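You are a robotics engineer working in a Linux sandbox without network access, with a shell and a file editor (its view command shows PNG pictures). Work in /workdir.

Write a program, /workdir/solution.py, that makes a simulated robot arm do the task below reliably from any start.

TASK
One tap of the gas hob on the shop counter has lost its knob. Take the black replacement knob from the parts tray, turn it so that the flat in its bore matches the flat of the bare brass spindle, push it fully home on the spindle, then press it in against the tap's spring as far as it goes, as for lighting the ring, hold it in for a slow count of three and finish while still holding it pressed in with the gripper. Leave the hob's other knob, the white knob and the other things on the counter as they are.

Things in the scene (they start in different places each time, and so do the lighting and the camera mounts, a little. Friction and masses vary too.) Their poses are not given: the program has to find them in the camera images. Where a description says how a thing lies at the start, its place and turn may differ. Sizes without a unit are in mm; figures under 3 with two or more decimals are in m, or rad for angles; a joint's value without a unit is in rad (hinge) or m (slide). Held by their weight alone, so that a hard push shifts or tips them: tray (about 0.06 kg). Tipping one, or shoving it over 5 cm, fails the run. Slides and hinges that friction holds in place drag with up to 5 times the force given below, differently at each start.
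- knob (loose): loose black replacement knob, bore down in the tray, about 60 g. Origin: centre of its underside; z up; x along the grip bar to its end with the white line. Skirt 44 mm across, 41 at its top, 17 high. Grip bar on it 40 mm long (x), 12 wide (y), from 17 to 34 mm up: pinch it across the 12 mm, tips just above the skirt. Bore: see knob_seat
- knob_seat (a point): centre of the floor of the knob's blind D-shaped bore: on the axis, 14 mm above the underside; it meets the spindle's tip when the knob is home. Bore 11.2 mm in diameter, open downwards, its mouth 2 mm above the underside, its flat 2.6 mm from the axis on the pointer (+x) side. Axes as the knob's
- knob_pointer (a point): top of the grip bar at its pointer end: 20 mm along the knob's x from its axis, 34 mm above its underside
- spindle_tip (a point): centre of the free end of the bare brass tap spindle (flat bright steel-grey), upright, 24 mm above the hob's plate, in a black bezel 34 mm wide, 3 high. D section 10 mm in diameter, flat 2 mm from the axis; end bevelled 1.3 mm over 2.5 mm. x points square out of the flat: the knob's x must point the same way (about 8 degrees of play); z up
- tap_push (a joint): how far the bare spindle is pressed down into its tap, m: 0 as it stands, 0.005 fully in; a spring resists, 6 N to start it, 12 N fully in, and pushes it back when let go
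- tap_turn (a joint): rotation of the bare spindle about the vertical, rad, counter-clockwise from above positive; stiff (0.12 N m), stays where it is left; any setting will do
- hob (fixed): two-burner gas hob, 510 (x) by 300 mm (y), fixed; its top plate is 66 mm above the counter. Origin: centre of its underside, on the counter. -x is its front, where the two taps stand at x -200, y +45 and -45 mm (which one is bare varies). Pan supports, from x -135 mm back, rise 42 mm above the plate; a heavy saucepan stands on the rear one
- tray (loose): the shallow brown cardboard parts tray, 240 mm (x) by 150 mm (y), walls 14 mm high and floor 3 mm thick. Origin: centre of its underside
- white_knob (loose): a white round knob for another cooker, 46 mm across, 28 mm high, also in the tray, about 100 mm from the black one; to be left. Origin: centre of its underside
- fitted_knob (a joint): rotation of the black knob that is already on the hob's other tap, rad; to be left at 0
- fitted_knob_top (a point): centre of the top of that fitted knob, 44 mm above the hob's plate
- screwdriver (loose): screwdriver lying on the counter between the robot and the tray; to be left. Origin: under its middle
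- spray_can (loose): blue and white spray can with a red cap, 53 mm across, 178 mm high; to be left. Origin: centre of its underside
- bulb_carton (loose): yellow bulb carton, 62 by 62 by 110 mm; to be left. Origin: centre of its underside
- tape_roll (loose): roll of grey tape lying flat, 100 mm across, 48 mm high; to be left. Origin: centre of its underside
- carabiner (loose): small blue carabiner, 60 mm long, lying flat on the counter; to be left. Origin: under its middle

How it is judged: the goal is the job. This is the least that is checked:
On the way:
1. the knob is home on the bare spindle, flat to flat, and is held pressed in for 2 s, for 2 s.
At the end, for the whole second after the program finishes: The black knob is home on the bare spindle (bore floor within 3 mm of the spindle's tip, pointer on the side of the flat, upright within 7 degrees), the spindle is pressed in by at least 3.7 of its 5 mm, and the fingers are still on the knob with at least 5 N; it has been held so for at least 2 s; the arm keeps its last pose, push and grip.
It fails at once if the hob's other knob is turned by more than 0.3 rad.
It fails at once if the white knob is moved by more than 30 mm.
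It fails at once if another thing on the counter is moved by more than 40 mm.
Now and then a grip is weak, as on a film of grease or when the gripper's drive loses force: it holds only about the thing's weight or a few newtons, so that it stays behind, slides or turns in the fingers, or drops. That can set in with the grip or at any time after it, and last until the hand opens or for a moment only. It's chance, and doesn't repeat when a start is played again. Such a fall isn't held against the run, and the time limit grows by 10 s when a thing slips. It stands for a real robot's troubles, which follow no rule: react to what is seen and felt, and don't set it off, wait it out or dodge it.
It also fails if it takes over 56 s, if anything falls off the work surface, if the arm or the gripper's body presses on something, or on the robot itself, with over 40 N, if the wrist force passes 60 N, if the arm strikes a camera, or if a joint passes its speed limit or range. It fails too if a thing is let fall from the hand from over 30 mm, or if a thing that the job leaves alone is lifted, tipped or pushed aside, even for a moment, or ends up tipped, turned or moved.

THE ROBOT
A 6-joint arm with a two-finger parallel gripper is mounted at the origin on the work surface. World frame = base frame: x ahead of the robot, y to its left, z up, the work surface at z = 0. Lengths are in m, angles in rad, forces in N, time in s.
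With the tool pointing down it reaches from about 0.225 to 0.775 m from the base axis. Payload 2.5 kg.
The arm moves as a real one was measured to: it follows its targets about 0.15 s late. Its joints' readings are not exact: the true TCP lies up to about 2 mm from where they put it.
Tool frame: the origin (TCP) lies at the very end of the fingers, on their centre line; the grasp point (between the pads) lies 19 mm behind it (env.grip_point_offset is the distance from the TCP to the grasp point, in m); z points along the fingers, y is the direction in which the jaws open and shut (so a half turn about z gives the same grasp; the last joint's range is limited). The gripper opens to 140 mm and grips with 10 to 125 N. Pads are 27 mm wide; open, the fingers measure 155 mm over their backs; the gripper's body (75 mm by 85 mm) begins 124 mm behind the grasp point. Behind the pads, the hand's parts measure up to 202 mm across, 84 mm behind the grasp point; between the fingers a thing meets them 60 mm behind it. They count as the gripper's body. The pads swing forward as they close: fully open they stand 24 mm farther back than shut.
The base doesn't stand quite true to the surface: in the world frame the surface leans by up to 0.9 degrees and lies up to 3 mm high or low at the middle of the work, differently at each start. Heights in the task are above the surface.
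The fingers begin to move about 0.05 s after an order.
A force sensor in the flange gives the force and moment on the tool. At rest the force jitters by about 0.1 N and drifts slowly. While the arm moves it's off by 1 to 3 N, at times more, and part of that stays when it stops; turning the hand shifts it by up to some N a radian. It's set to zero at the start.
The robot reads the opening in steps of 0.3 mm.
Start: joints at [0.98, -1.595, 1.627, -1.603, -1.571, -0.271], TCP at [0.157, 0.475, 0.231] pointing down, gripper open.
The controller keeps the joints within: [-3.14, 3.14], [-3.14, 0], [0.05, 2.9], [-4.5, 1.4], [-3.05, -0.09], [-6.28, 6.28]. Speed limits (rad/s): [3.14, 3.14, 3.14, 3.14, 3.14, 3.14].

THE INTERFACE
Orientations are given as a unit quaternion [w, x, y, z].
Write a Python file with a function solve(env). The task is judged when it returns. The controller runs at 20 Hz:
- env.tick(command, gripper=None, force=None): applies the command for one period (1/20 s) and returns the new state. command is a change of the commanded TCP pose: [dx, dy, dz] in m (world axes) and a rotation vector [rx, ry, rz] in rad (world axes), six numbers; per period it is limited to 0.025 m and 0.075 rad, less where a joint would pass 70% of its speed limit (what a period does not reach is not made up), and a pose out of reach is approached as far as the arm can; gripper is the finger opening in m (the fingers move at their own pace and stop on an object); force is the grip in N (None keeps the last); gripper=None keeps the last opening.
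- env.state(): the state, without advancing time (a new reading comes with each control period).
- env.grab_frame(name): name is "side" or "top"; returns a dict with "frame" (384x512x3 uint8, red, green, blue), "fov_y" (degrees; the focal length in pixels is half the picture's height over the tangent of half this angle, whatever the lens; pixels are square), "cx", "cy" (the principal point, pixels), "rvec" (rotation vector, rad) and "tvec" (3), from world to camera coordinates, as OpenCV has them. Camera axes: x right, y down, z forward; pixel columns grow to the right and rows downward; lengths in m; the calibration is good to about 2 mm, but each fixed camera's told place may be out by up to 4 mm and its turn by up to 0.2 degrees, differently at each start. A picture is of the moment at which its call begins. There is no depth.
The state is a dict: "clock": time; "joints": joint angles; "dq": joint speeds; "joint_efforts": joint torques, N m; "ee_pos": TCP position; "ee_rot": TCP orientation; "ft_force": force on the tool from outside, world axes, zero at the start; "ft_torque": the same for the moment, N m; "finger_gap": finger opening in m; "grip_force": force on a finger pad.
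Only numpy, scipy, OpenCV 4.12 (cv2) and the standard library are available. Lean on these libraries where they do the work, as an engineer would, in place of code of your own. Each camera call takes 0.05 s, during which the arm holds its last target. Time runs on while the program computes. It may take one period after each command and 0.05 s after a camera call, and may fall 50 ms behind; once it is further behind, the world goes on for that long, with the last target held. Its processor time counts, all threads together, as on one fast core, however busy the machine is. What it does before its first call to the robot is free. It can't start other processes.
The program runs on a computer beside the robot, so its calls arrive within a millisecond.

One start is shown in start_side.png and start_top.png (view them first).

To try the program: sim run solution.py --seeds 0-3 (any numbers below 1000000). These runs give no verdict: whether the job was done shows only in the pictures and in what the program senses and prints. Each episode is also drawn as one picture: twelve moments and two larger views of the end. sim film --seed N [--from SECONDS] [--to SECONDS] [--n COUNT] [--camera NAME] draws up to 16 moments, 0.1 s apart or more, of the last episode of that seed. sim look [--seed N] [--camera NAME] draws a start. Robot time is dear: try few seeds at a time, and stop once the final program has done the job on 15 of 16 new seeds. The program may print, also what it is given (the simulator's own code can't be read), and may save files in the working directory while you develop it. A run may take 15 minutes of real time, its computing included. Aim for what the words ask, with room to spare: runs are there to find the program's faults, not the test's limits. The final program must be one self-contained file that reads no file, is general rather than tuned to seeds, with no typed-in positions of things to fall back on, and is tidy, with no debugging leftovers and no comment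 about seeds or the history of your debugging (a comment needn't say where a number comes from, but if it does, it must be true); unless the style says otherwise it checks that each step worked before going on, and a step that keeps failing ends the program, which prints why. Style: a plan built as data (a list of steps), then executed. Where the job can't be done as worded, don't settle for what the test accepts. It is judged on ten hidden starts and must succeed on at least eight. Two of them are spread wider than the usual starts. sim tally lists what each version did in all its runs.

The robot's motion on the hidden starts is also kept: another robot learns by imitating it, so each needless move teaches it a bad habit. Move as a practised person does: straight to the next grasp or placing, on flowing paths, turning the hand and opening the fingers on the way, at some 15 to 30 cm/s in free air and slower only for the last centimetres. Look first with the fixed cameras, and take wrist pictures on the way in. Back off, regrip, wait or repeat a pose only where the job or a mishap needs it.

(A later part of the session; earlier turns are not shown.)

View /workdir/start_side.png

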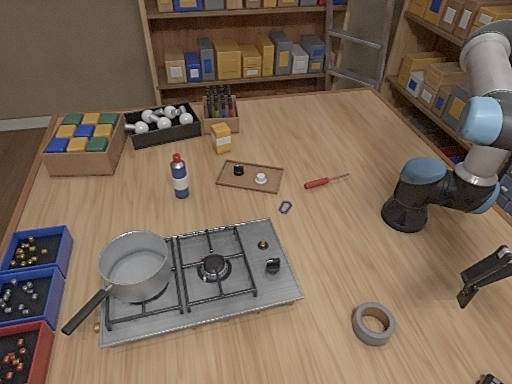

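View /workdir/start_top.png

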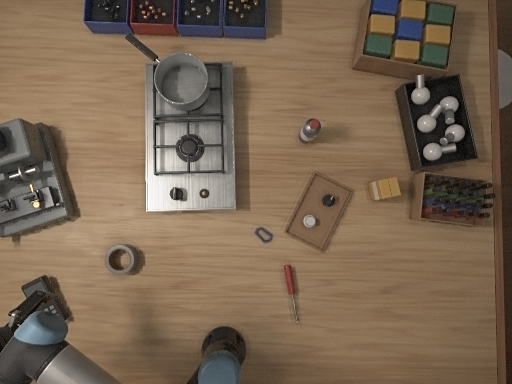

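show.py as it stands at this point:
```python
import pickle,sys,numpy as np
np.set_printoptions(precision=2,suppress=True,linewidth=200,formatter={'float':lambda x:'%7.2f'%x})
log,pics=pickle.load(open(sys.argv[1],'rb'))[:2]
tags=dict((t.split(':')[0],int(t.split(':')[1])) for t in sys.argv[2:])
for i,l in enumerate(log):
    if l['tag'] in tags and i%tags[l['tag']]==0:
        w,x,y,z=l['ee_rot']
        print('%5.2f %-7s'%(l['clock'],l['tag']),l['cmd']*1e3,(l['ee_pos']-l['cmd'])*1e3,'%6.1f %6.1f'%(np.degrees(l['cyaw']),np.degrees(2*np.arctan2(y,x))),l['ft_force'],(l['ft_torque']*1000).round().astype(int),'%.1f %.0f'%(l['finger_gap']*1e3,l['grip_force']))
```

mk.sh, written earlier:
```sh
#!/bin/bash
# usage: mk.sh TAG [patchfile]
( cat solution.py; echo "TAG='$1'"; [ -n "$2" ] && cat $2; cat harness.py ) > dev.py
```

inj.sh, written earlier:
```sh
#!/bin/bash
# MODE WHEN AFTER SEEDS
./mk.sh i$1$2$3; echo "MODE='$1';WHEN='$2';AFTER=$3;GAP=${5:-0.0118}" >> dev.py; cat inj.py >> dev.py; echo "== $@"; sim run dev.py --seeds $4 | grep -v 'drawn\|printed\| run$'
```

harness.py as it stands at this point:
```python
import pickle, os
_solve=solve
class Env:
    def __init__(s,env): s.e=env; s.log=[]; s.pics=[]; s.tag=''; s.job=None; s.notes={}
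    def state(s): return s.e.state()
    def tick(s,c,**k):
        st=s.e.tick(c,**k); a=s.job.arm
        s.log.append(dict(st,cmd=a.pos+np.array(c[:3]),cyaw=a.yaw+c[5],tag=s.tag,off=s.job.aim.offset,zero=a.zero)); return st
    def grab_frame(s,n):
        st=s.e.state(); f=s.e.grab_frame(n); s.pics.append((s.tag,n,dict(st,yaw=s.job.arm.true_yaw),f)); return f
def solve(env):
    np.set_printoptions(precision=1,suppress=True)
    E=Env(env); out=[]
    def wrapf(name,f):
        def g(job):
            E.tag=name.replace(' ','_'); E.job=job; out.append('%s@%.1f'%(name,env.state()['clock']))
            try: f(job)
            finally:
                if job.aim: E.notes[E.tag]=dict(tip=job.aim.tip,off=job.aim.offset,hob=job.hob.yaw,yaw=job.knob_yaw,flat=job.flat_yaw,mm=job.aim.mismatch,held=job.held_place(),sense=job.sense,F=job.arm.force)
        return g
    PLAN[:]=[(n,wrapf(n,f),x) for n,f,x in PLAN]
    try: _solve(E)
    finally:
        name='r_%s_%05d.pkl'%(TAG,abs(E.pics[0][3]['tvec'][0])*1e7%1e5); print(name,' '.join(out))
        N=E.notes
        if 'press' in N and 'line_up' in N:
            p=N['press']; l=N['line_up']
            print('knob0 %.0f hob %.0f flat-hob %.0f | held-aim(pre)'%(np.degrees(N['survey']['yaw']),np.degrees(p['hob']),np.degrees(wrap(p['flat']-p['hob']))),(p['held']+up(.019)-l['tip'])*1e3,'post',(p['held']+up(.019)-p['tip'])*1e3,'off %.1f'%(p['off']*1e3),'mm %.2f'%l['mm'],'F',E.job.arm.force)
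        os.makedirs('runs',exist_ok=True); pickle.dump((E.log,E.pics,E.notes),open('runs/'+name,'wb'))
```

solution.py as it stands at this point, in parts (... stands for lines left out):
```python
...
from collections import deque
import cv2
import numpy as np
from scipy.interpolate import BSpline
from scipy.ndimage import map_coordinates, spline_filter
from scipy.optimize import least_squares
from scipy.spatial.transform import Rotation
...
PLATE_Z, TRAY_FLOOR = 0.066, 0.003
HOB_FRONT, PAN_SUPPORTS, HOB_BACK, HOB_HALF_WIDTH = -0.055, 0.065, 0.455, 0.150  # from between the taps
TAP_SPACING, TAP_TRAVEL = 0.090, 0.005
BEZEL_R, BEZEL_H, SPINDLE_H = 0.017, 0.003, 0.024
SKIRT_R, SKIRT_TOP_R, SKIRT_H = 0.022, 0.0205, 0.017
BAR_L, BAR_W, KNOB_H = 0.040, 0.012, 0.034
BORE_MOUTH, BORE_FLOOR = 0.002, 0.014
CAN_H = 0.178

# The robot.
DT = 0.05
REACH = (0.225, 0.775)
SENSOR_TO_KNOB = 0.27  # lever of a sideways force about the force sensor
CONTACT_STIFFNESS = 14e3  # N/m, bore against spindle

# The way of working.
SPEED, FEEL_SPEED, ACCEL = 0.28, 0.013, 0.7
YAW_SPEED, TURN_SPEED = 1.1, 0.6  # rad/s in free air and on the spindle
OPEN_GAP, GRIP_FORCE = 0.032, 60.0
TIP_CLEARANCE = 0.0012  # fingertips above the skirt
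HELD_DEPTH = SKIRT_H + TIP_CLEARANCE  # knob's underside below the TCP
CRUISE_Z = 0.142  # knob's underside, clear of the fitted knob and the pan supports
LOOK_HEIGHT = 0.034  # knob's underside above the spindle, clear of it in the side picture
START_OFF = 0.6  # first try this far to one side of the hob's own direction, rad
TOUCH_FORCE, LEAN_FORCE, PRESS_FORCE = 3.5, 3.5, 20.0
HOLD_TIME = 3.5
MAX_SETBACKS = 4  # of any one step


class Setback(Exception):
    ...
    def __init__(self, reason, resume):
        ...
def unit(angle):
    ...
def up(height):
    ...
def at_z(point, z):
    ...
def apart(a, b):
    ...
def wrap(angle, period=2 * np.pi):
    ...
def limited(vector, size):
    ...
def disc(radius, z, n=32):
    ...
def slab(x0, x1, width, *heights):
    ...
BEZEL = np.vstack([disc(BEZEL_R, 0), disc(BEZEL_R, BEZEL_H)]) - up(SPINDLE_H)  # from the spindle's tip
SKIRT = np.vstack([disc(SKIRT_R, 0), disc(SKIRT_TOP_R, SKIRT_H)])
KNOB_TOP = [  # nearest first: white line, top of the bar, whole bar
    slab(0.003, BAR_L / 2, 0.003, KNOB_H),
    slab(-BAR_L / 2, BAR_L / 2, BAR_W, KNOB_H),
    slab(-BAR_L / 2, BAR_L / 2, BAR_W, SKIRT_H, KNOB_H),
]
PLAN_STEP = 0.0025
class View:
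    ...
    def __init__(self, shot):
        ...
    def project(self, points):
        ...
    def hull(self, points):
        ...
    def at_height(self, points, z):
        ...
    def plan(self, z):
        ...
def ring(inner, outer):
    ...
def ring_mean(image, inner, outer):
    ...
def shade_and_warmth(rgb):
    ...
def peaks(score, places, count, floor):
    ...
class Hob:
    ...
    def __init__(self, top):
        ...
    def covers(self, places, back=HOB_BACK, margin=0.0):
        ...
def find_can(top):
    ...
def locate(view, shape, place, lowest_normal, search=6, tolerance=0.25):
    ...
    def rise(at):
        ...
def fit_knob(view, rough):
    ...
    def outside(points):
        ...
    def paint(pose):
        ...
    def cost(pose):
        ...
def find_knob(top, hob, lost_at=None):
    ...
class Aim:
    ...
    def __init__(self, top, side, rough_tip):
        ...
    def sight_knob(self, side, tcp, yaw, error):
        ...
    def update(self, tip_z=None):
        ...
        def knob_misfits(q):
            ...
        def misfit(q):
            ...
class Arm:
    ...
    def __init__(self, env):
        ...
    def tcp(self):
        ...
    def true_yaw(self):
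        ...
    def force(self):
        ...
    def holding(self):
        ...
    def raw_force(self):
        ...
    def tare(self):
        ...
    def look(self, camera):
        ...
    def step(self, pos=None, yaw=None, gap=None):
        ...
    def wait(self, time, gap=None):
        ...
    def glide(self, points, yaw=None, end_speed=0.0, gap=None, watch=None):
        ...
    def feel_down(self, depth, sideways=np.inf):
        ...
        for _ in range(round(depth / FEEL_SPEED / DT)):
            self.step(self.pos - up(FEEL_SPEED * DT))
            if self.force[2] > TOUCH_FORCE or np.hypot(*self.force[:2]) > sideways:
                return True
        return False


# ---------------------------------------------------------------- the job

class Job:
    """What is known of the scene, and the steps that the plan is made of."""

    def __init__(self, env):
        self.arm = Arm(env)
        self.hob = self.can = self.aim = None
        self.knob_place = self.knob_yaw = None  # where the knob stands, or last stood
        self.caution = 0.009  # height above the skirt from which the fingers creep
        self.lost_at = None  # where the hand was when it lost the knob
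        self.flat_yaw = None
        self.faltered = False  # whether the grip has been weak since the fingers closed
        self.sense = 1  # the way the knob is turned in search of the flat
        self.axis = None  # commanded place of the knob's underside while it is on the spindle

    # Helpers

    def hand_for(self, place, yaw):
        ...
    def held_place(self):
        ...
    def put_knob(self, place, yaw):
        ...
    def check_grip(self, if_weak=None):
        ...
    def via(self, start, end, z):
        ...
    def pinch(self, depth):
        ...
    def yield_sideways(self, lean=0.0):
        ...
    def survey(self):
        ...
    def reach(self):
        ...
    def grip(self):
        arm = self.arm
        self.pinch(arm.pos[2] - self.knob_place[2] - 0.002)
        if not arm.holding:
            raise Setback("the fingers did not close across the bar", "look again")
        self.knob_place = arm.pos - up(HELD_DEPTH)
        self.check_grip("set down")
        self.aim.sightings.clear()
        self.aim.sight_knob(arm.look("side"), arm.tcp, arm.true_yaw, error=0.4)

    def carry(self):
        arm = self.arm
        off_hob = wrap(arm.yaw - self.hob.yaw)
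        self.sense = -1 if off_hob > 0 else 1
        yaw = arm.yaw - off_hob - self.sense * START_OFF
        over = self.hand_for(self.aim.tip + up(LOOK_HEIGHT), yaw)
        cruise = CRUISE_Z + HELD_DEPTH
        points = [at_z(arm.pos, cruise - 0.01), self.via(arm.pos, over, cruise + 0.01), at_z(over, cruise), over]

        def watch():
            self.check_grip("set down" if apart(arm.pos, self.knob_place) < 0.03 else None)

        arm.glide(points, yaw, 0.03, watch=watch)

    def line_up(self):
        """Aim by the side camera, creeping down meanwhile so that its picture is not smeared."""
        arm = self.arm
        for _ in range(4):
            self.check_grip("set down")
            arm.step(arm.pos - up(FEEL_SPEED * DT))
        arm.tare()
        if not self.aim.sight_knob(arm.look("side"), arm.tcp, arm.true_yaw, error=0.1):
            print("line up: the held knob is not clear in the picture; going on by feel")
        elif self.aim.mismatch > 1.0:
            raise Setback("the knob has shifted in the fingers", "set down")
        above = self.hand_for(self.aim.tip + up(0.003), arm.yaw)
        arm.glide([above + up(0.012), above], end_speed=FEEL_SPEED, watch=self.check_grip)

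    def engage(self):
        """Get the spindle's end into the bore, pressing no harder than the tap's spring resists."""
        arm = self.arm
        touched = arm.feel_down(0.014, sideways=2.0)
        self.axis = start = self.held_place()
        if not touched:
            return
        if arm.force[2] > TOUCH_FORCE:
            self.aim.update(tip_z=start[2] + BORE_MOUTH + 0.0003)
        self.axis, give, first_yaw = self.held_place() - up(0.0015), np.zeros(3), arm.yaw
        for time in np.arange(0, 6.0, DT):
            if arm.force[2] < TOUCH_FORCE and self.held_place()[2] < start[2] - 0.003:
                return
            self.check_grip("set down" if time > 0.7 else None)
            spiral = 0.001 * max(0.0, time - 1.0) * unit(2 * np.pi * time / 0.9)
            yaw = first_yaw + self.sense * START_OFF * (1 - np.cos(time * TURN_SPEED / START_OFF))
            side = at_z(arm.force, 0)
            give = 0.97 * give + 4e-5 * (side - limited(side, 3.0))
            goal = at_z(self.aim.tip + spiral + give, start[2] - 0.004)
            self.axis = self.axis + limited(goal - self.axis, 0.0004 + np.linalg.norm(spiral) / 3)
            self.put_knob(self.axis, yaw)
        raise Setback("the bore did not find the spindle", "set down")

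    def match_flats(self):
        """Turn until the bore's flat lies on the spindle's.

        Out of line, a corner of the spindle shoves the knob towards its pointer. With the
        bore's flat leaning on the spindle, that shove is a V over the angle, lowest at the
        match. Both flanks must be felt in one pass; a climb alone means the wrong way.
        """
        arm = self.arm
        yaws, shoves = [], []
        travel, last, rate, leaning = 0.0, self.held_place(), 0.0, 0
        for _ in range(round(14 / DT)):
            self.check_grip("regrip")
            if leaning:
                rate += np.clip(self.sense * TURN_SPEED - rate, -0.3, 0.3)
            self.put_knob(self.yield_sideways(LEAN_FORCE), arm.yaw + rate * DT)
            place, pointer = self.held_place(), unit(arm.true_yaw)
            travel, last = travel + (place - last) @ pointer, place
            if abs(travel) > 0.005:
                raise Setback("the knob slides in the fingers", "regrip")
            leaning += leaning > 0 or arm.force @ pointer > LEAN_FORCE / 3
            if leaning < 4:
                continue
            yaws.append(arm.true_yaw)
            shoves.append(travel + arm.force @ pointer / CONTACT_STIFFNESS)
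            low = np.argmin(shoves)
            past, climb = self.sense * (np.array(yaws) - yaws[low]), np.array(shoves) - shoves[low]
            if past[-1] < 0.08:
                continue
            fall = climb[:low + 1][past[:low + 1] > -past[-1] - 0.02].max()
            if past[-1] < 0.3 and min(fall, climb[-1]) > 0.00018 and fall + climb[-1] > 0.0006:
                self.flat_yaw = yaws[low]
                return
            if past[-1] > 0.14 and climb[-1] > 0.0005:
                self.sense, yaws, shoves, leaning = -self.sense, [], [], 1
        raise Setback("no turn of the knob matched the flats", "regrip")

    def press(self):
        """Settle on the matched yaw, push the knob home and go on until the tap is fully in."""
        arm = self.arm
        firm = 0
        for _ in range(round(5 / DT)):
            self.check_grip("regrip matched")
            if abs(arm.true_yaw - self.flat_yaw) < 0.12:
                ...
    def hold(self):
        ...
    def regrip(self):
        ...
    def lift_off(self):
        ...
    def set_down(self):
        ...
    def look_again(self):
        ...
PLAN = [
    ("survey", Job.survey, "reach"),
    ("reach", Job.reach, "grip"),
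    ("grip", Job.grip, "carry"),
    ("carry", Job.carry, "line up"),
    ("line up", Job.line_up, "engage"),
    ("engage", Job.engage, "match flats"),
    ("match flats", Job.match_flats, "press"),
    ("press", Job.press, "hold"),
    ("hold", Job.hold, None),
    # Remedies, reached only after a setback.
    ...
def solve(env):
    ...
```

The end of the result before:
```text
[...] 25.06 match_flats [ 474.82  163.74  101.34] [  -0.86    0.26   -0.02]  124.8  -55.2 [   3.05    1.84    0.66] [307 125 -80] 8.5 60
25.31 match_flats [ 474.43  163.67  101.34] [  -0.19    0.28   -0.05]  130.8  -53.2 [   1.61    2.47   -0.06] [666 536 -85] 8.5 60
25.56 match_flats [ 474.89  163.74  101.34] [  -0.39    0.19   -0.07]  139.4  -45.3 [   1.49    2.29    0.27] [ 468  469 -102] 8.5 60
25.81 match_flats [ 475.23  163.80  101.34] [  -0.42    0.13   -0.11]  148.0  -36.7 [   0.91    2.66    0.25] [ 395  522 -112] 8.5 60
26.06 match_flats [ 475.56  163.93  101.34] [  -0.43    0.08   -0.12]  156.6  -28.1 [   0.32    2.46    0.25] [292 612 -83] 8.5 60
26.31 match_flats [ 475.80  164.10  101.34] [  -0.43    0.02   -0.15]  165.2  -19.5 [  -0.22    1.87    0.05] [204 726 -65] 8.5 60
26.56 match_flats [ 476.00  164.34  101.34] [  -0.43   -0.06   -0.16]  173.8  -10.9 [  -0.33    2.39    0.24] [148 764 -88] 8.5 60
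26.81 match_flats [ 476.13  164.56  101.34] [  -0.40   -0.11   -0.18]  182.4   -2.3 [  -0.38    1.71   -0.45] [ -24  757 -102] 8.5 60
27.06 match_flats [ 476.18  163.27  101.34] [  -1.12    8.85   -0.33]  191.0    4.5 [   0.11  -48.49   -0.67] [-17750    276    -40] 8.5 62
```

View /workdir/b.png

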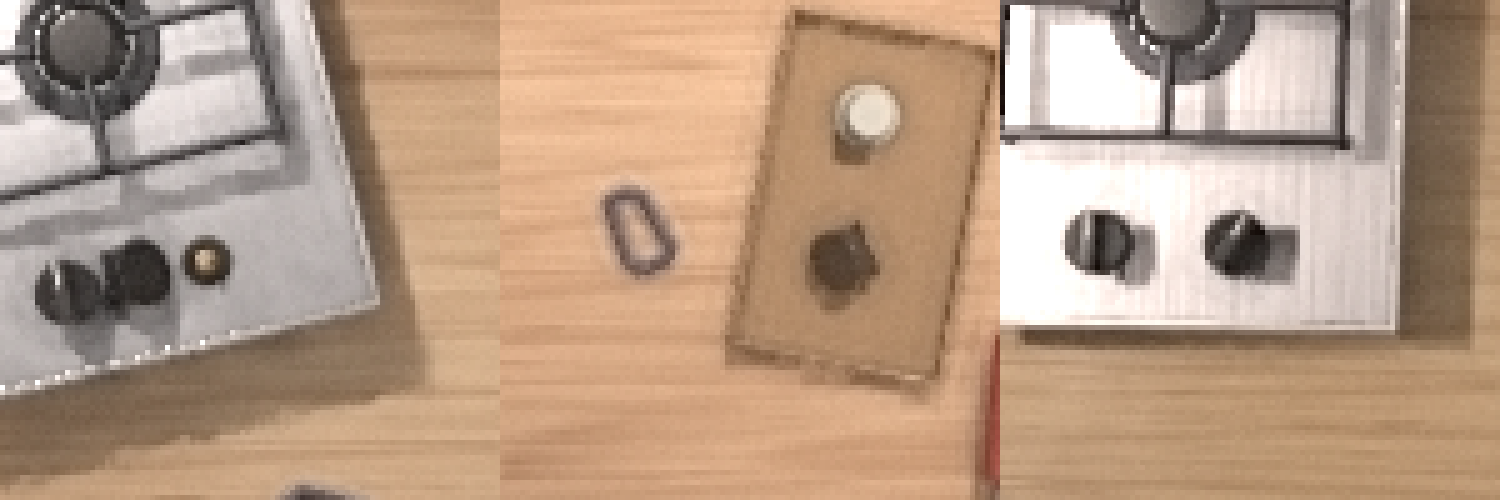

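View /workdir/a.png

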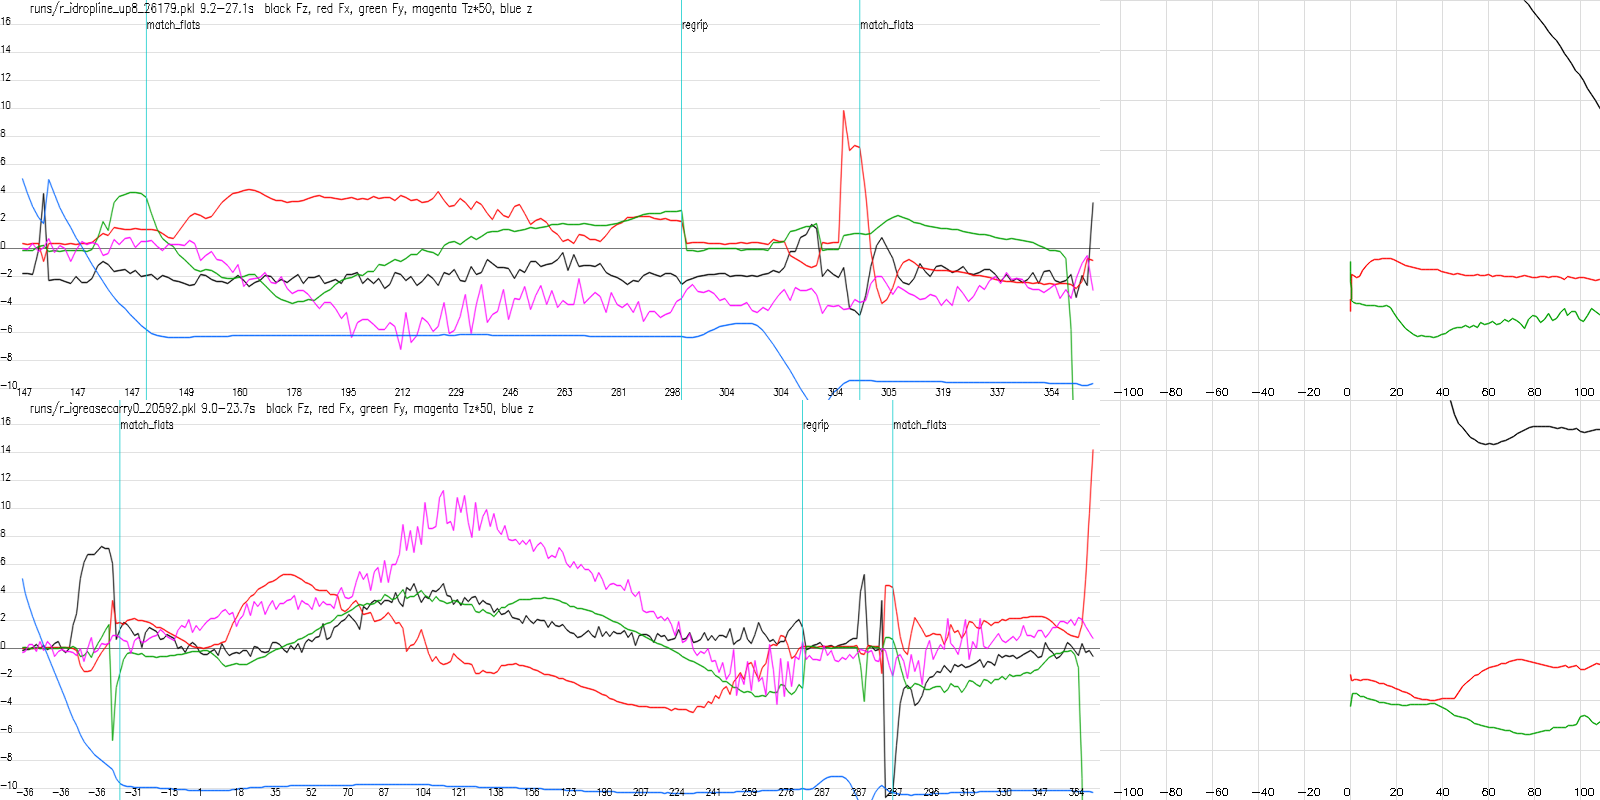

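```bash
cd /workdir; cat > t11.py <<'E'
import pickle,glob,numpy as np
for f in sorted(glob.glob('runs/r_[abi]*')):
    log,pics,N=pickle.load(open(f,'rb'))
    idx=[i for i,l in enumerate(log) if l['tag']=='match_flats']
    if not idx: continue
    out=[]
    for seg in np.split(idx,np.where(np.diff(idx)>1)[0]+1):
        L=[log[i] for i in seg]
        y=np.array([l['cyaw']+((2*np.arctan2(l['ee_rot'][2],l['ee_rot'][1])-l['cyaw']+np.pi/2)%np.pi-np.pi/2) for l in L]); p=np.c_[np.cos(y),np.sin(y)]
        c=np.array([l['ee_pos'][:2] for l in L])+L[0]['off']*p
        F=np.array([np.array([-l['ft_torque'][1],l['ft_torque'][0]])/.27-l['zero'][:2] for l in L]); Fa=(F*p).sum(1)
        s=np.r_[0,np.cumsum((np.diff(c,axis=0)*p[1:]).sum(1))]*1e3+Fa/14
        if len(y)<8: continue
        k=int(np.argmax(Fa>1.17))+3; y=y[k:]; s=s[k:]
        d=np.sign(np.diff(y)); 
        for ps in np.split(np.arange(len(d)),np.where(np.diff(d)!=0)[0]+1):
            if len(ps)<8: continue
            ps=np.r_[ps,ps[-1]+1]; t=y[ps]*d[ps[0]]; v=s[ps]; a=.1
            ok=(t>t[0]+a)&(t<t[-1]-a); K=np.where(ok,np.interp(t+a,t,v)+np.interp(t-a,t,v)-2*v,-9)
            i=K.argmax(); far=np.abs(t-t[i])>.2
            out.append('%.2f@%.0f (%.2f)'%(K[i],np.degrees(y[ps][i]),K[far].max() if far.any() else 0))
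    print(f[7:],'flat %.0f'%np.degrees(N['press'].get('flat',N['press']['yaw'])) if 'press' in N else '',out)
E
python3 t11.py
```

```text
a_04849.pkl flat 19 ['0.48@19 (0.03)', '0.49@20 (0.02)']
a_18140.pkl flat -13 ['0.62@-12 (0.04)', '0.58@-11 (0.06)']
a_56156.pkl flat 6 ['0.45@6 (0.03)', '0.47@5 (0.05)']
a_84702.pkl flat 3 ['0.62@4 (0.03)', '0.67@3 (0.04)']
a_95806.pkl flat 23 ['0.53@23 (0.03)', '0.51@23 (0.07)']
a_99745.pkl flat -4 ['0.50@-3 (-0.00)', '0.50@-4 (0.05)']
b_06074.pkl flat 28 ['0.48@26 (-0.02)']
b_16740.pkl flat -10 ['0.64@-10 (0.00)']
b_24484.pkl flat -26 ['0.51@-26 (0.00)']
b_37146.pkl flat -12 ['0.50@-10 (-0.04)']
b_42820.pkl flat 13 ['-9.00@-7 (-9.00)', '0.49@13 (-0.04)']
b_49085.pkl flat -36 ['0.50@-34 (-0.00)']
b_86804.pkl flat 4 ['0.57@4 (-9.00)']
b_99070.pkl flat 26 ['0.48@26 (0.04)']
idropcarry11_66215.pkl flat -29 ['0.57@-29 (-0.02)']
idropcarry19_20170.pkl flat -39 ['0.57@-39 (0.01)']
idropcarry5_06802.pkl flat -11 ['0.64@-11 (-0.05)']
idropline_up8_26179.pkl  ['0.01@41 (0.01)', '0.69@179 (0.04)']
igreasecarry0_20592.pkl  ['0.30@12 (0.07)', '0.03@301 (0.00)']
igreaseengage12_36320.pkl flat -9 ['0.34@-6 (0.05)']
```

```bash
cd /workdir; python3 - <<'E'
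s=open('solution.py').read()
def rep(a,b):
    global s
    assert s.count(a)==1,a
    s=s.replace(a,b)
def between(a,b,new):
    global s
    i=s.index(a); j=s.index(b,i); s=s[:i]+new+s[j:]
between('    def match_flats','    def press','''    def match_flats(self):
        """Turn until the bore's flat lies on the spindle's.

        Out of line, a corner of the spindle shoves the knob towards its pointer. With the
        bore's flat leaning on the spindle, that shove is a V over the angle, with its kink
        at the match. A steep climb without a kink means that the match lies the other way.
        """
        arm = self.arm
        sense, may_reverse = 1 if arm.yaw < self.facing else -1, True
        turns, shoves = [], []
        travel, last, rate, leaning = 0.0, self.held_place(), 0.0, 0
        for _ in range(round(12 / DT)):
            self.check_grip("regrip")
            if sense * (arm.yaw - self.facing) > self.sweep or -sense * arm.state["joints"][5] > WRIST_LIMIT:
                break
            if leaning:
                rate += np.clip(sense * TURN_SPEED - rate, -0.3, 0.3)
            self.put_knob(self.yield_sideways(LEAN_FORCE), arm.yaw + rate * DT)
            place, pointer = self.held_place(), unit(arm.true_yaw)
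            travel, last = travel + (place - last) @ pointer, place
            if abs(travel) > 0.005:
                raise Setback("the knob slides in the fingers", "regrip")
            if leaning or arm.force @ pointer > LEAN_FORCE / 3:
                leaning += 1
            if leaning < 4 or (turns and sense * arm.true_yaw <= turns[-1]):
                continue
            turns.append(sense * arm.true_yaw)
            shoves.append(travel + arm.force @ pointer / CONTACT_STIFFNESS)
            kink = find_kink(np.array(turns), np.array(shoves))
            if kink is not None:
                self.flat_yaw = sense * kink
                return
            if may_reverse and 0.16 < turns[-1] - turns[0] < 0.3 and shoves[-1] - shoves[0] > 0.0005:
                sense, may_reverse, turns, shoves, leaning = -sense, False, [], [], -2
        self.sweep += 1.0
        raise Setback("the flats did not match in this sweep", "regrip")

''')
rep("if leaning or arm.force @ pointer > LEAN_FORCE / 3:\n                leaning += 1\n            if leaning < 4","if leaning or arm.force @ pointer > LEAN_FORCE / 3:\n                leaning, settled = True, settled + 1\n            if settled < 4")
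rep("travel, last, rate, leaning = 0.0, self.held_place(), 0.0, 0","travel, last, rate, leaning, settled = 0.0, self.held_place(), 0.0, False, 0")
rep("sense, may_reverse, turns, shoves, leaning = -sense, False, [], [], -2","sense, may_reverse, turns, shoves, settled = -sense, False, [], [], -2")
rep('''# ---------------------------------------------------------------- the job
''','''# ---------------------------------------------------------------- the job

def find_kink(angles, shoves, span=0.1):
    """The angle at which the shove bends sharply upwards, once that is past; else None."""
    inner = (angles >= angles[0] + span) & (angles <= angles[-1] - span)
    at = angles[inner]
    bend = np.interp(at - span, angles, shoves) + np.interp(at + span, angles, shoves) - 2 * shoves[inner]
    if len(at) > 1 and bend.max() > 0.00025 and bend[-1] < bend.max():
        return at[bend.argmax()]
    return None

''')
rep("REACH = (0.225, 0.775)\n","REACH = (0.225, 0.775)\nWRIST_LIMIT = 5.9  # rad, short of the last joint's stop\n")
rep("START_OFF = 0.6 ","START_OFF = 0.68 ")
rep("        self.sense = 1  # the way the knob is turned in search of the flat\n","        self.facing = None  # the hob's yaw, in the same turn as the hand's\n        self.sweep = 1.2  # how far beyond that the flat is sought, rad\n")
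rep('''        off_hob = wrap(arm.yaw - self.hob.yaw)
        self.sense = -1 if off_hob > 0 else 1
        yaw = arm.yaw - off_hob - self.sense * START_OFF
''','''        yaw = self.facing + np.copysign(START_OFF, arm.yaw - self.facing)
''')
rep("yaw = first_yaw + self.sense * START_OFF * (1 - np.cos(time * TURN_SPEED / START_OFF))","yaw = self.facing + (first_yaw - self.facing) * np.cos(time * TURN_SPEED / START_OFF)")
rep('''        self.check_grip("set down")
        self.aim.sightings.clear()
        self.aim.sight_knob(arm.look("side"), arm.tcp, arm.true_yaw, error=0.4)
''','''        self.facing = arm.yaw - wrap(arm.yaw - self.hob.yaw)
        if apart(self.knob_place, self.aim.tip) < 0.012 and self.knob_place[2] < self.aim.tip[2] - 0.006:
            self.aim.offset = (self.aim.tip - arm.tcp) @ unit(arm.yaw)
            self.axis = self.held_place()
            raise Setback("the knob has fallen onto the spindle", "match flats")
        self.check_grip("set down")
        self.aim.sightings.clear()
        self.aim.sight_knob(arm.look("side"), arm.tcp, arm.true_yaw, error=0.4)
''')
open('solution.py','w').write(s)
E
sed -i 's/sense=job.sense,//' harness.py; rm runs/r_i*
cat > p_far.py <<'E'
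_h=Hob.__init__
def hi(s,top):
    _h(s,top); s.yaw+=SKEW
Hob.__init__=hi
E
./inj.sh drop line_up 8 24; ./inj.sh grease carry 0 29 0.01198; ./inj.sh weak match_flats 6 30
for k in 1.1 -1.7; do (echo SKEW=$k; cat p_far.py) > p.py; ./mk.sh f$k p.py; echo "== skew $k"; sim run dev.py --seeds 10-11 | grep -v 'drawn\|printed'; done
```

```text
== drop line_up 8 24
seed 24: ran (22.82 s, 0.17 s of it while the program computed)
  peaks (forces smoothed over 0.04 s; joint_speed as a share of its limit): {'wrist_N': 25.46, 'joint_speed': 0.43}
    engage: the knob is not between the fingers
    grip: the knob has fallen onto the spindle
    The knob is home on the spindle and held pressed in.
    r_idropline_up8_26179.pkl survey@0.0 reach@0.2 grip@4.4 carry@5.9 line up@8.4 engage@9.2 look again@9.4 reach@11.5 grip@13.4 match flats@16.0 press@17.1 hold@18.0
    knob0 -24 hob 2 flat-hob -28 | held-aim(pre) [ 0.   1.8 -0.1] post [-1.4 -0.7 -4. ] off 1.6 mm 0.29 F [-2.8 -0.  23.8]
== grease carry 0 29 0.01198
seed 29: ran (18.49 s, 0.14 s of it while the program computed)
  peaks (forces smoothed over 0.04 s; joint_speed as a share of its limit): {'wrist_N': 26.4, 'joint_speed': 0.3}
    The knob is home on the spindle and held pressed in.
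    r_igreasecarry0_20592.pkl survey@0.0 reach@0.2 grip@4.4 carry@5.3 line up@8.2 engage@8.9 match flats@10.3 press@12.2 hold@13.7
    knob0 -12 hob -2 flat-hob 14 | held-aim(pre) [-3.5 -3.4 -4.5] post [-2.  -1.1 -0.8] off -2.7 mm 0.38 F [-4.3 -0.9 24. ]
== weak match_flats 6 30
seed 30: ran (20.02 s, 0.12 s of it while the program computed)
  peaks (forces smoothed over 0.04 s; joint_speed as a share of its limit): {'wrist_N': 27.77, 'joint_speed': 0.27}
    match flats: the grip has gone weak
    The knob is home on the spindle and held pressed in.
    r_iweakmatch_flats6_13693.pkl survey@0.0 reach@0.2 grip@4.4 carry@5.7 line up@8.3 engage@9.0 match flats@10.5 regrip@10.9 match flats@12.7 press@14.2 hold@15.2
    knob0 9 hob 2 flat-hob -6 | held-aim(pre) [ 0.1 -0.9 -2.9] post [ 0.1 -0.9 -2.9] off 0.2 mm 0.32 F [-4.5 -0.3 23.7]
== skew 1.1
seed 10: ran (23.64 s, 0.14 s of it while the program computed)
  peaks (forces smoothed over 0.04 s; joint_speed as a share of its limit): {'wrist_N': 26.01, 'joint_speed': 0.34}
    engage: the grip has gone weak
    set down: the hand met something on its way
    The knob is home on the spindle and held pressed in.
    r_f1.1_86804.pkl survey@0.0 reach@0.2 grip@3.8 carry@5.0 line up@6.7 engage@7.5 set down@9.2 set down@9.6 grip@11.8 carry@13.0 line up@13.9 engage@14.6 match flats@15.6 press@17.5 hold@18.8
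    knob0 40 hob 52 flat-hob -49 | held-aim(pre) [0.7 0.7 0.8] post [0.7 0.7 0.8] off 0.9 mm 0.08 F [-3.1  0.5 23.8]
seed 11: ran (26.04 s, 0.14 s of it while the program computed)
  peaks (forces smoothed over 0.04 s; joint_speed as a share of its limit): {'wrist_N': 25.69, 'joint_speed': 0.25}
    match flats: the flats did not match in this sweep
    The knob is home on the spindle and held pressed in.
    r_f1.1_49085.pkl survey@0.0 reach@0.2 grip@4.2 carry@5.6 line up@8.0 engage@8.8 match flats@10.3 regrip@13.4 match flats@14.9 press@20.0 hold@21.2
    knob0 11 hob 53 flat-hob -87 | held-aim(pre) [ 2.8 -2.7 -2.5] post [ 3.1 -1.1  0.1] off 1.1 mm 0.37 F [-4.6 -0.7 23.7]
2 run
== skew -1.7
seed 10: ran (1.97 s, 0.27 s of it while the program computed)
  peaks (forces smoothed over 0.04 s; joint_speed as a share of its limit): {'wrist_N': 0.02, 'joint_speed': 0.0}
    survey: the black knob is not to be seen
    survey: the black knob is not to be seen
    survey: the black knob is not to be seen
    survey: the black knob is not to be seen
    Giving up: 'survey' keeps failing.
    r_f-1.7_86804.pkl survey@0.0 survey@0.2 survey@0.3 survey@0.5
seed 11: ran (26.65 s, 0.1 s of it while the program computed)
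  peaks (forces smoothed over 0.04 s; joint_speed as a share of its limit): {'wrist_N': 24.35, 'joint_speed': 0.47}
    match flats: the flats did not match in this sweep
    The knob is home on the spindle and held pressed in.
    r_f-1.7_49085.pkl survey@0.0 reach@0.2 grip@4.2 carry@5.6 line up@8.0 engage@8.8 match flats@13.9 regrip@16.9 match flats@18.8 press@20.8 hold@21.9
    knob0 11 hob -108 flat-hob 73 | held-aim(pre) [-1.4 -2.  -3.4] post [-0.6 -0.5 -0.9] off 4.5 mm 0.16 F [-3.1 -0.6 24. ]
2 run
```

```bash
cd /workdir; python3 show.py runs/r_f1.1_86804.pkl engage:2 set_down:1 | cut -c1-170 | sed -n 1,45p; cat > sp.py <<'E'
import pickle,sys,numpy as np,cv2
rows=[]
for f in sys.argv[1:]:
    log,pics,N=pickle.load(open(f,'rb')); im=np.full((330,1500,3),255,np.uint8)
    t=np.array([l['clock'] for l in log]); P=np.array([l['ee_pos'] for l in log]); v=np.r_[0,np.linalg.norm(np.diff(P,axis=0),axis=1)/np.diff(t)]
    y=np.unwrap([2*np.arctan2(l['ee_rot'][2],l['ee_rot'][1]) for l in log])
    for s,c in((v*1000,(0,0,0)),(P[:,2]*1000,(255,0,0)),((y-y[0])*50+150,(0,150,0))): cv2.polylines(im,[np.c_[t*60,320-s].astype(np.int32)],False,c,1,cv2.LINE_AA)
    for i in range(1,len(log)):
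        if log[i]['tag']!=log[i-1]['tag']: cv2.line(im,(int(t[i]*60),0),(int(t[i]*60),330),(200,200,200)); cv2.putText(im,log[i]['tag'],(int(t[i]*60),12+i%3*10),0,.35,(0,0,0))
    cv2.polylines(im,[np.c_[1250-P[:,1]*400,320-P[:,0]*400].astype(np.int32)],False,(0,0,255),1,cv2.LINE_AA)
    C=P[[l['tag'] in('carry',) for l in log]]; d=np.linalg.norm((C-N['survey']['tip'])[:,:2],axis=1); print(f,'underside at 250/200/120/60mm',(np.interp([.25,.2,.12,.06],d[::-1],C[::-1,2])*1e3-18).round())
    rows.append(im)
cv2.imwrite('a.png',np.vstack(rows))
E
python3 sp.py runs/r_f1.1_86804.pkl runs/r_igreasecarry0* runs/r_b_86804.pkl runs/r_b_06074.pkl
```

View /workdir/a.png

```text
 7.59 engage  [ 540.37   39.59  110.16] [  -0.09    0.02    2.12]   13.4   13.4 [   0.57    1.58   -0.34] [-27  16   4] 7.9 66
 7.69 engage  [ 540.37   39.59  108.86] [  -0.06    0.01    1.82]   13.4   13.4 [   1.21    1.01   -0.27] [-30  41  11] 7.9 66
 7.79 engage  [ 540.37   39.59  107.56] [  -0.01    0.01    1.76]   13.4   13.4 [   1.44    1.47   -0.39] [ -8 -79  26] 7.9 66
 7.89 engage  [ 540.37   39.59  106.26] [   0.05    0.03    1.78]   13.4   13.4 [   1.44    1.35   -0.32] [  22 -191    6] 7.9 66
 7.99 engage  [ 540.37   39.59  104.96] [   0.07    0.03    1.78]   13.4   13.4 [   1.78    1.22    0.15] [  47 -223    3] 7.9 66
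 8.09 engage  [ 540.37   39.59  103.66] [   0.08    0.02    1.79]   13.4   13.4 [   1.70    1.85    0.20] [  29 -234    5] 7.9 66
 8.19 engage  [ 540.37   39.59  102.36] [   0.09    0.03    1.80]   13.4   13.4 [   1.63    1.83    0.09] [  14 -239   10] 7.9 66
 8.29 engage  [ 540.37   39.59  101.06] [   0.09    0.03    1.80]   13.4   13.4 [   1.77    1.71    0.32] [  31 -244   13] 7.9 66
 8.39 engage  [ 540.37   39.59   99.76] [   0.09    0.03    1.80]   13.4   13.4 [   1.73    1.72    0.22] [  24 -233    8] 7.9 66
 8.49 engage  [ 540.37   39.59   98.46] [   0.09    0.03    1.80]   13.4   13.4 [   2.06    1.67   -0.03] [  20 -225   12] 7.9 66
 8.59 engage  [ 540.42   39.25   98.09] [   0.15    0.34    1.17]   13.4   13.4 [  -0.37    1.93    6.55] [114 498  -2] 7.9 66
 8.69 engage  [ 540.18   38.56   97.75] [   0.45    0.85    0.93]   13.5   13.4 [   0.02    2.91    7.22] [428 310   6] 7.9 66
 8.79 engage  [ 539.95   37.87   97.42] [   0.72    1.05    1.01]   14.0   13.5 [   0.83    2.92    6.81] [560  -9  -3] 7.9 66
 8.89 engage  [ 539.71   37.18   97.08] [   0.88    1.25    1.08]   14.7   13.9 [   1.52    5.10    7.30] [1295 -331  -12] 7.9 66
 8.99 engage  [ 539.47   36.48   96.73] [   1.03    1.67    1.17]   15.8   14.5 [   2.91    8.06    7.87] [2325 -712    2] 7.9 66
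 9.09 engage  [ 539.25   35.83   96.29] [   1.18    2.05    1.33]   17.1   15.5 [   4.53   10.39    8.13] [ 3379 -1141   -12] 7.9 66
 9.19 engage  [ 539.29   35.94   95.76] [   1.09    1.72    1.51]   18.7   16.7 [   5.37   13.53    8.14] [ 4301 -1558   -26] 7.9 66
 9.29 set_down [ 539.43   36.25   97.89] [   1.00    1.50   -0.97]   19.6   18.2 [   5.69   13.21    7.83] [ 4289 -1689   -38] 7.9 66
 9.34 set_down [ 539.36   35.87  101.76] [   1.03    1.96   -4.48]   19.6   18.8 [   6.11   13.02    6.97] [ 4226 -1766   -35] 7.9 66
 9.39 set_down [ 539.16   34.58  107.24] [   1.23    3.14   -8.54]   19.6   19.2 [   6.84   13.00    5.42] [ 4320 -2123   -40] 7.9 66
 9.44 set_down [ 538.65   31.46  113.88] [   1.55    6.04  -12.60]   19.6   19.4 [  11.37   14.82   -7.22] [ 4812 -3738   -77] 7.9 65
 9.49 set_down [ 537.67   25.43  120.59] [   2.31   11.34  -15.45]   19.6   19.5 [  12.70   19.62   -8.18] [ 6730 -4229   -76] 7.9 65
 9.54 set_down [ 536.15   16.00  125.53] [   3.47   19.01  -15.26]   19.6   19.6 [   5.33   27.89    5.15] [ 7480 -1490   -11] 7.9 66
 9.59 set_down [ 539.32   33.38  116.16] [  -1.02   -5.26   -0.34]   19.6   19.6 [   0.02   -1.96    1.01] [-538  147   -1] 7.9 66
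 9.64 set_down [ 538.04   25.80  126.94] [   0.40    0.42   -8.42]   19.6   19.6 [   0.83    0.94   -0.14] [-195  -22  -10] 7.9 66
 9.69 set_down [ 535.78   12.40  129.78] [   2.33   14.41   -9.65]   19.6   19.6 [   0.71    3.78   -1.98] [348  -5   3] 7.9 66
 9.74 set_down [ 533.70    0.10  127.73] [   3.86   23.54   -4.38]   19.6   19.6 [   1.25    3.67   -0.22] [341 -19  24] 7.9 66
 9.79 set_down [ 532.29   -8.26  123.47] [   4.39   24.58    2.37]   19.6   19.7 [   0.88    1.92    1.01] [91 -1  5] 7.9 66
 9.84 set_down [ 531.42  -13.43  118.65] [   3.95   20.87    7.32]   19.6   19.6 [   0.62    1.58    1.24] [-131   30    4] 7.9 66
 9.89 set_down [ 530.92  -16.34  114.20] [   3.08   15.59    9.84]   19.6   19.6 [   0.81    0.78    0.11] [-195   57   18] 7.9 66
 9.94 set_down [ 530.67  -17.88  110.50] [   2.14   10.64   10.27]   19.6   19.6 [   0.35    0.21   -0.18] [-205   55   12] 7.9 66
 9.99 set_down [ 530.53  -18.65  107.59] [   1.35    6.82    9.43]   19.6   19.6 [   0.10    0.60   -0.88] [-177   39    8] 7.9 66
10.04 set_down [ 530.47  -19.03  105.37] [   0.78    4.15    8.04]   19.6   19.6 [   0.33    1.12   -1.26] [-146   47   12] 7.9 66
10.09 set_down [ 530.44  -19.20  103.68] [   0.41    2.43    6.55]   19.6   19.6 [   0.06    0.84   -0.70] [-103   46   -7] 7.9 66
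10.14 set_down [ 530.43  -19.27  102.41] [   0.18    1.38    5.17]   19.6   19.6 [   0.58    0.93   -0.33] [-73  30  16] 7.9 66
10.19 set_down [ 530.43  -19.29  101.46] [   0.05    0.76    4.00]   19.6   19.6 [   0.89    1.20   -0.33] [-63  37  18] 7.9 66
10.24 set_down [ 530.43  -19.29  101.20] [   0.05    0.39    2.67]   19.6   19.6 [   0.99    0.79   -0.48] [-43  39  20] 7.9 66
10.29 set_down [ 530.43  -19.29  100.55] [  -0.05    0.21    2.08]   19.6   19.6 [   0.77    1.58   -0.25] [-62  33  10] 7.9 66
10.34 set_down [ 530.43  -19.29   99.90] [  -0.06    0.12    1.86]   19.6   19.6 [   0.83    1.74   -0.31] [-59  20  20] 7.9 66
10.39 set_down [ 530.43  -19.29   99.25] [  -0.04    0.06    1.79]   19.6   19.6 [   1.06    1.61    0.09] [-60  28  -2] 7.9 66
10.44 set_down [ 530.43  -19.29   98.60] [  -0.04    0.04    1.76]   19.6   19.6 [   0.78    1.29   -0.50] [-31  30  -7] 7.9 66
10.49 set_down [ 530.43  -19.29   97.95] [  -0.03    0.02    1.74]   19.6   19.6 [   1.07    1.39   -0.37] [-33  17   5] 7.9 66
10.54 set_down [ 530.43  -19.29   97.30] [  -0.03    0.01    1.73]   19.6   19.6 [   0.80    1.25   -0.57] [-27  27  -4] 7.9 66
10.59 set_down [ 530.43  -19.29   96.65] [  -0.03    0.01    1.73]   19.6   19.6 [   0.86    1.56   -0.54] [-32  27  14] 7.9 66
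10.64 set_down [ 530.43  -19.29   96.00] [  -0.04    0.02    1.73]   19.6   19.6 [   0.85    1.38   -0.09] [-43  26   1] 7.9 66
runs/r_f1.1_86804.pkl underside at 250/200/120/60mm [ 93. 133. 145. 143.]
runs/r_igreasecarry0_20592.pkl underside at 250/200/120/60mm [145. 145. 143. 139.]
runs/r_b_86804.pkl underside at 250/200/120/60mm [ 91. 133. 145. 143.]
runs/r_b_06074.pkl underside at 250/200/120/60mm [112. 137. 145. 143.]
```

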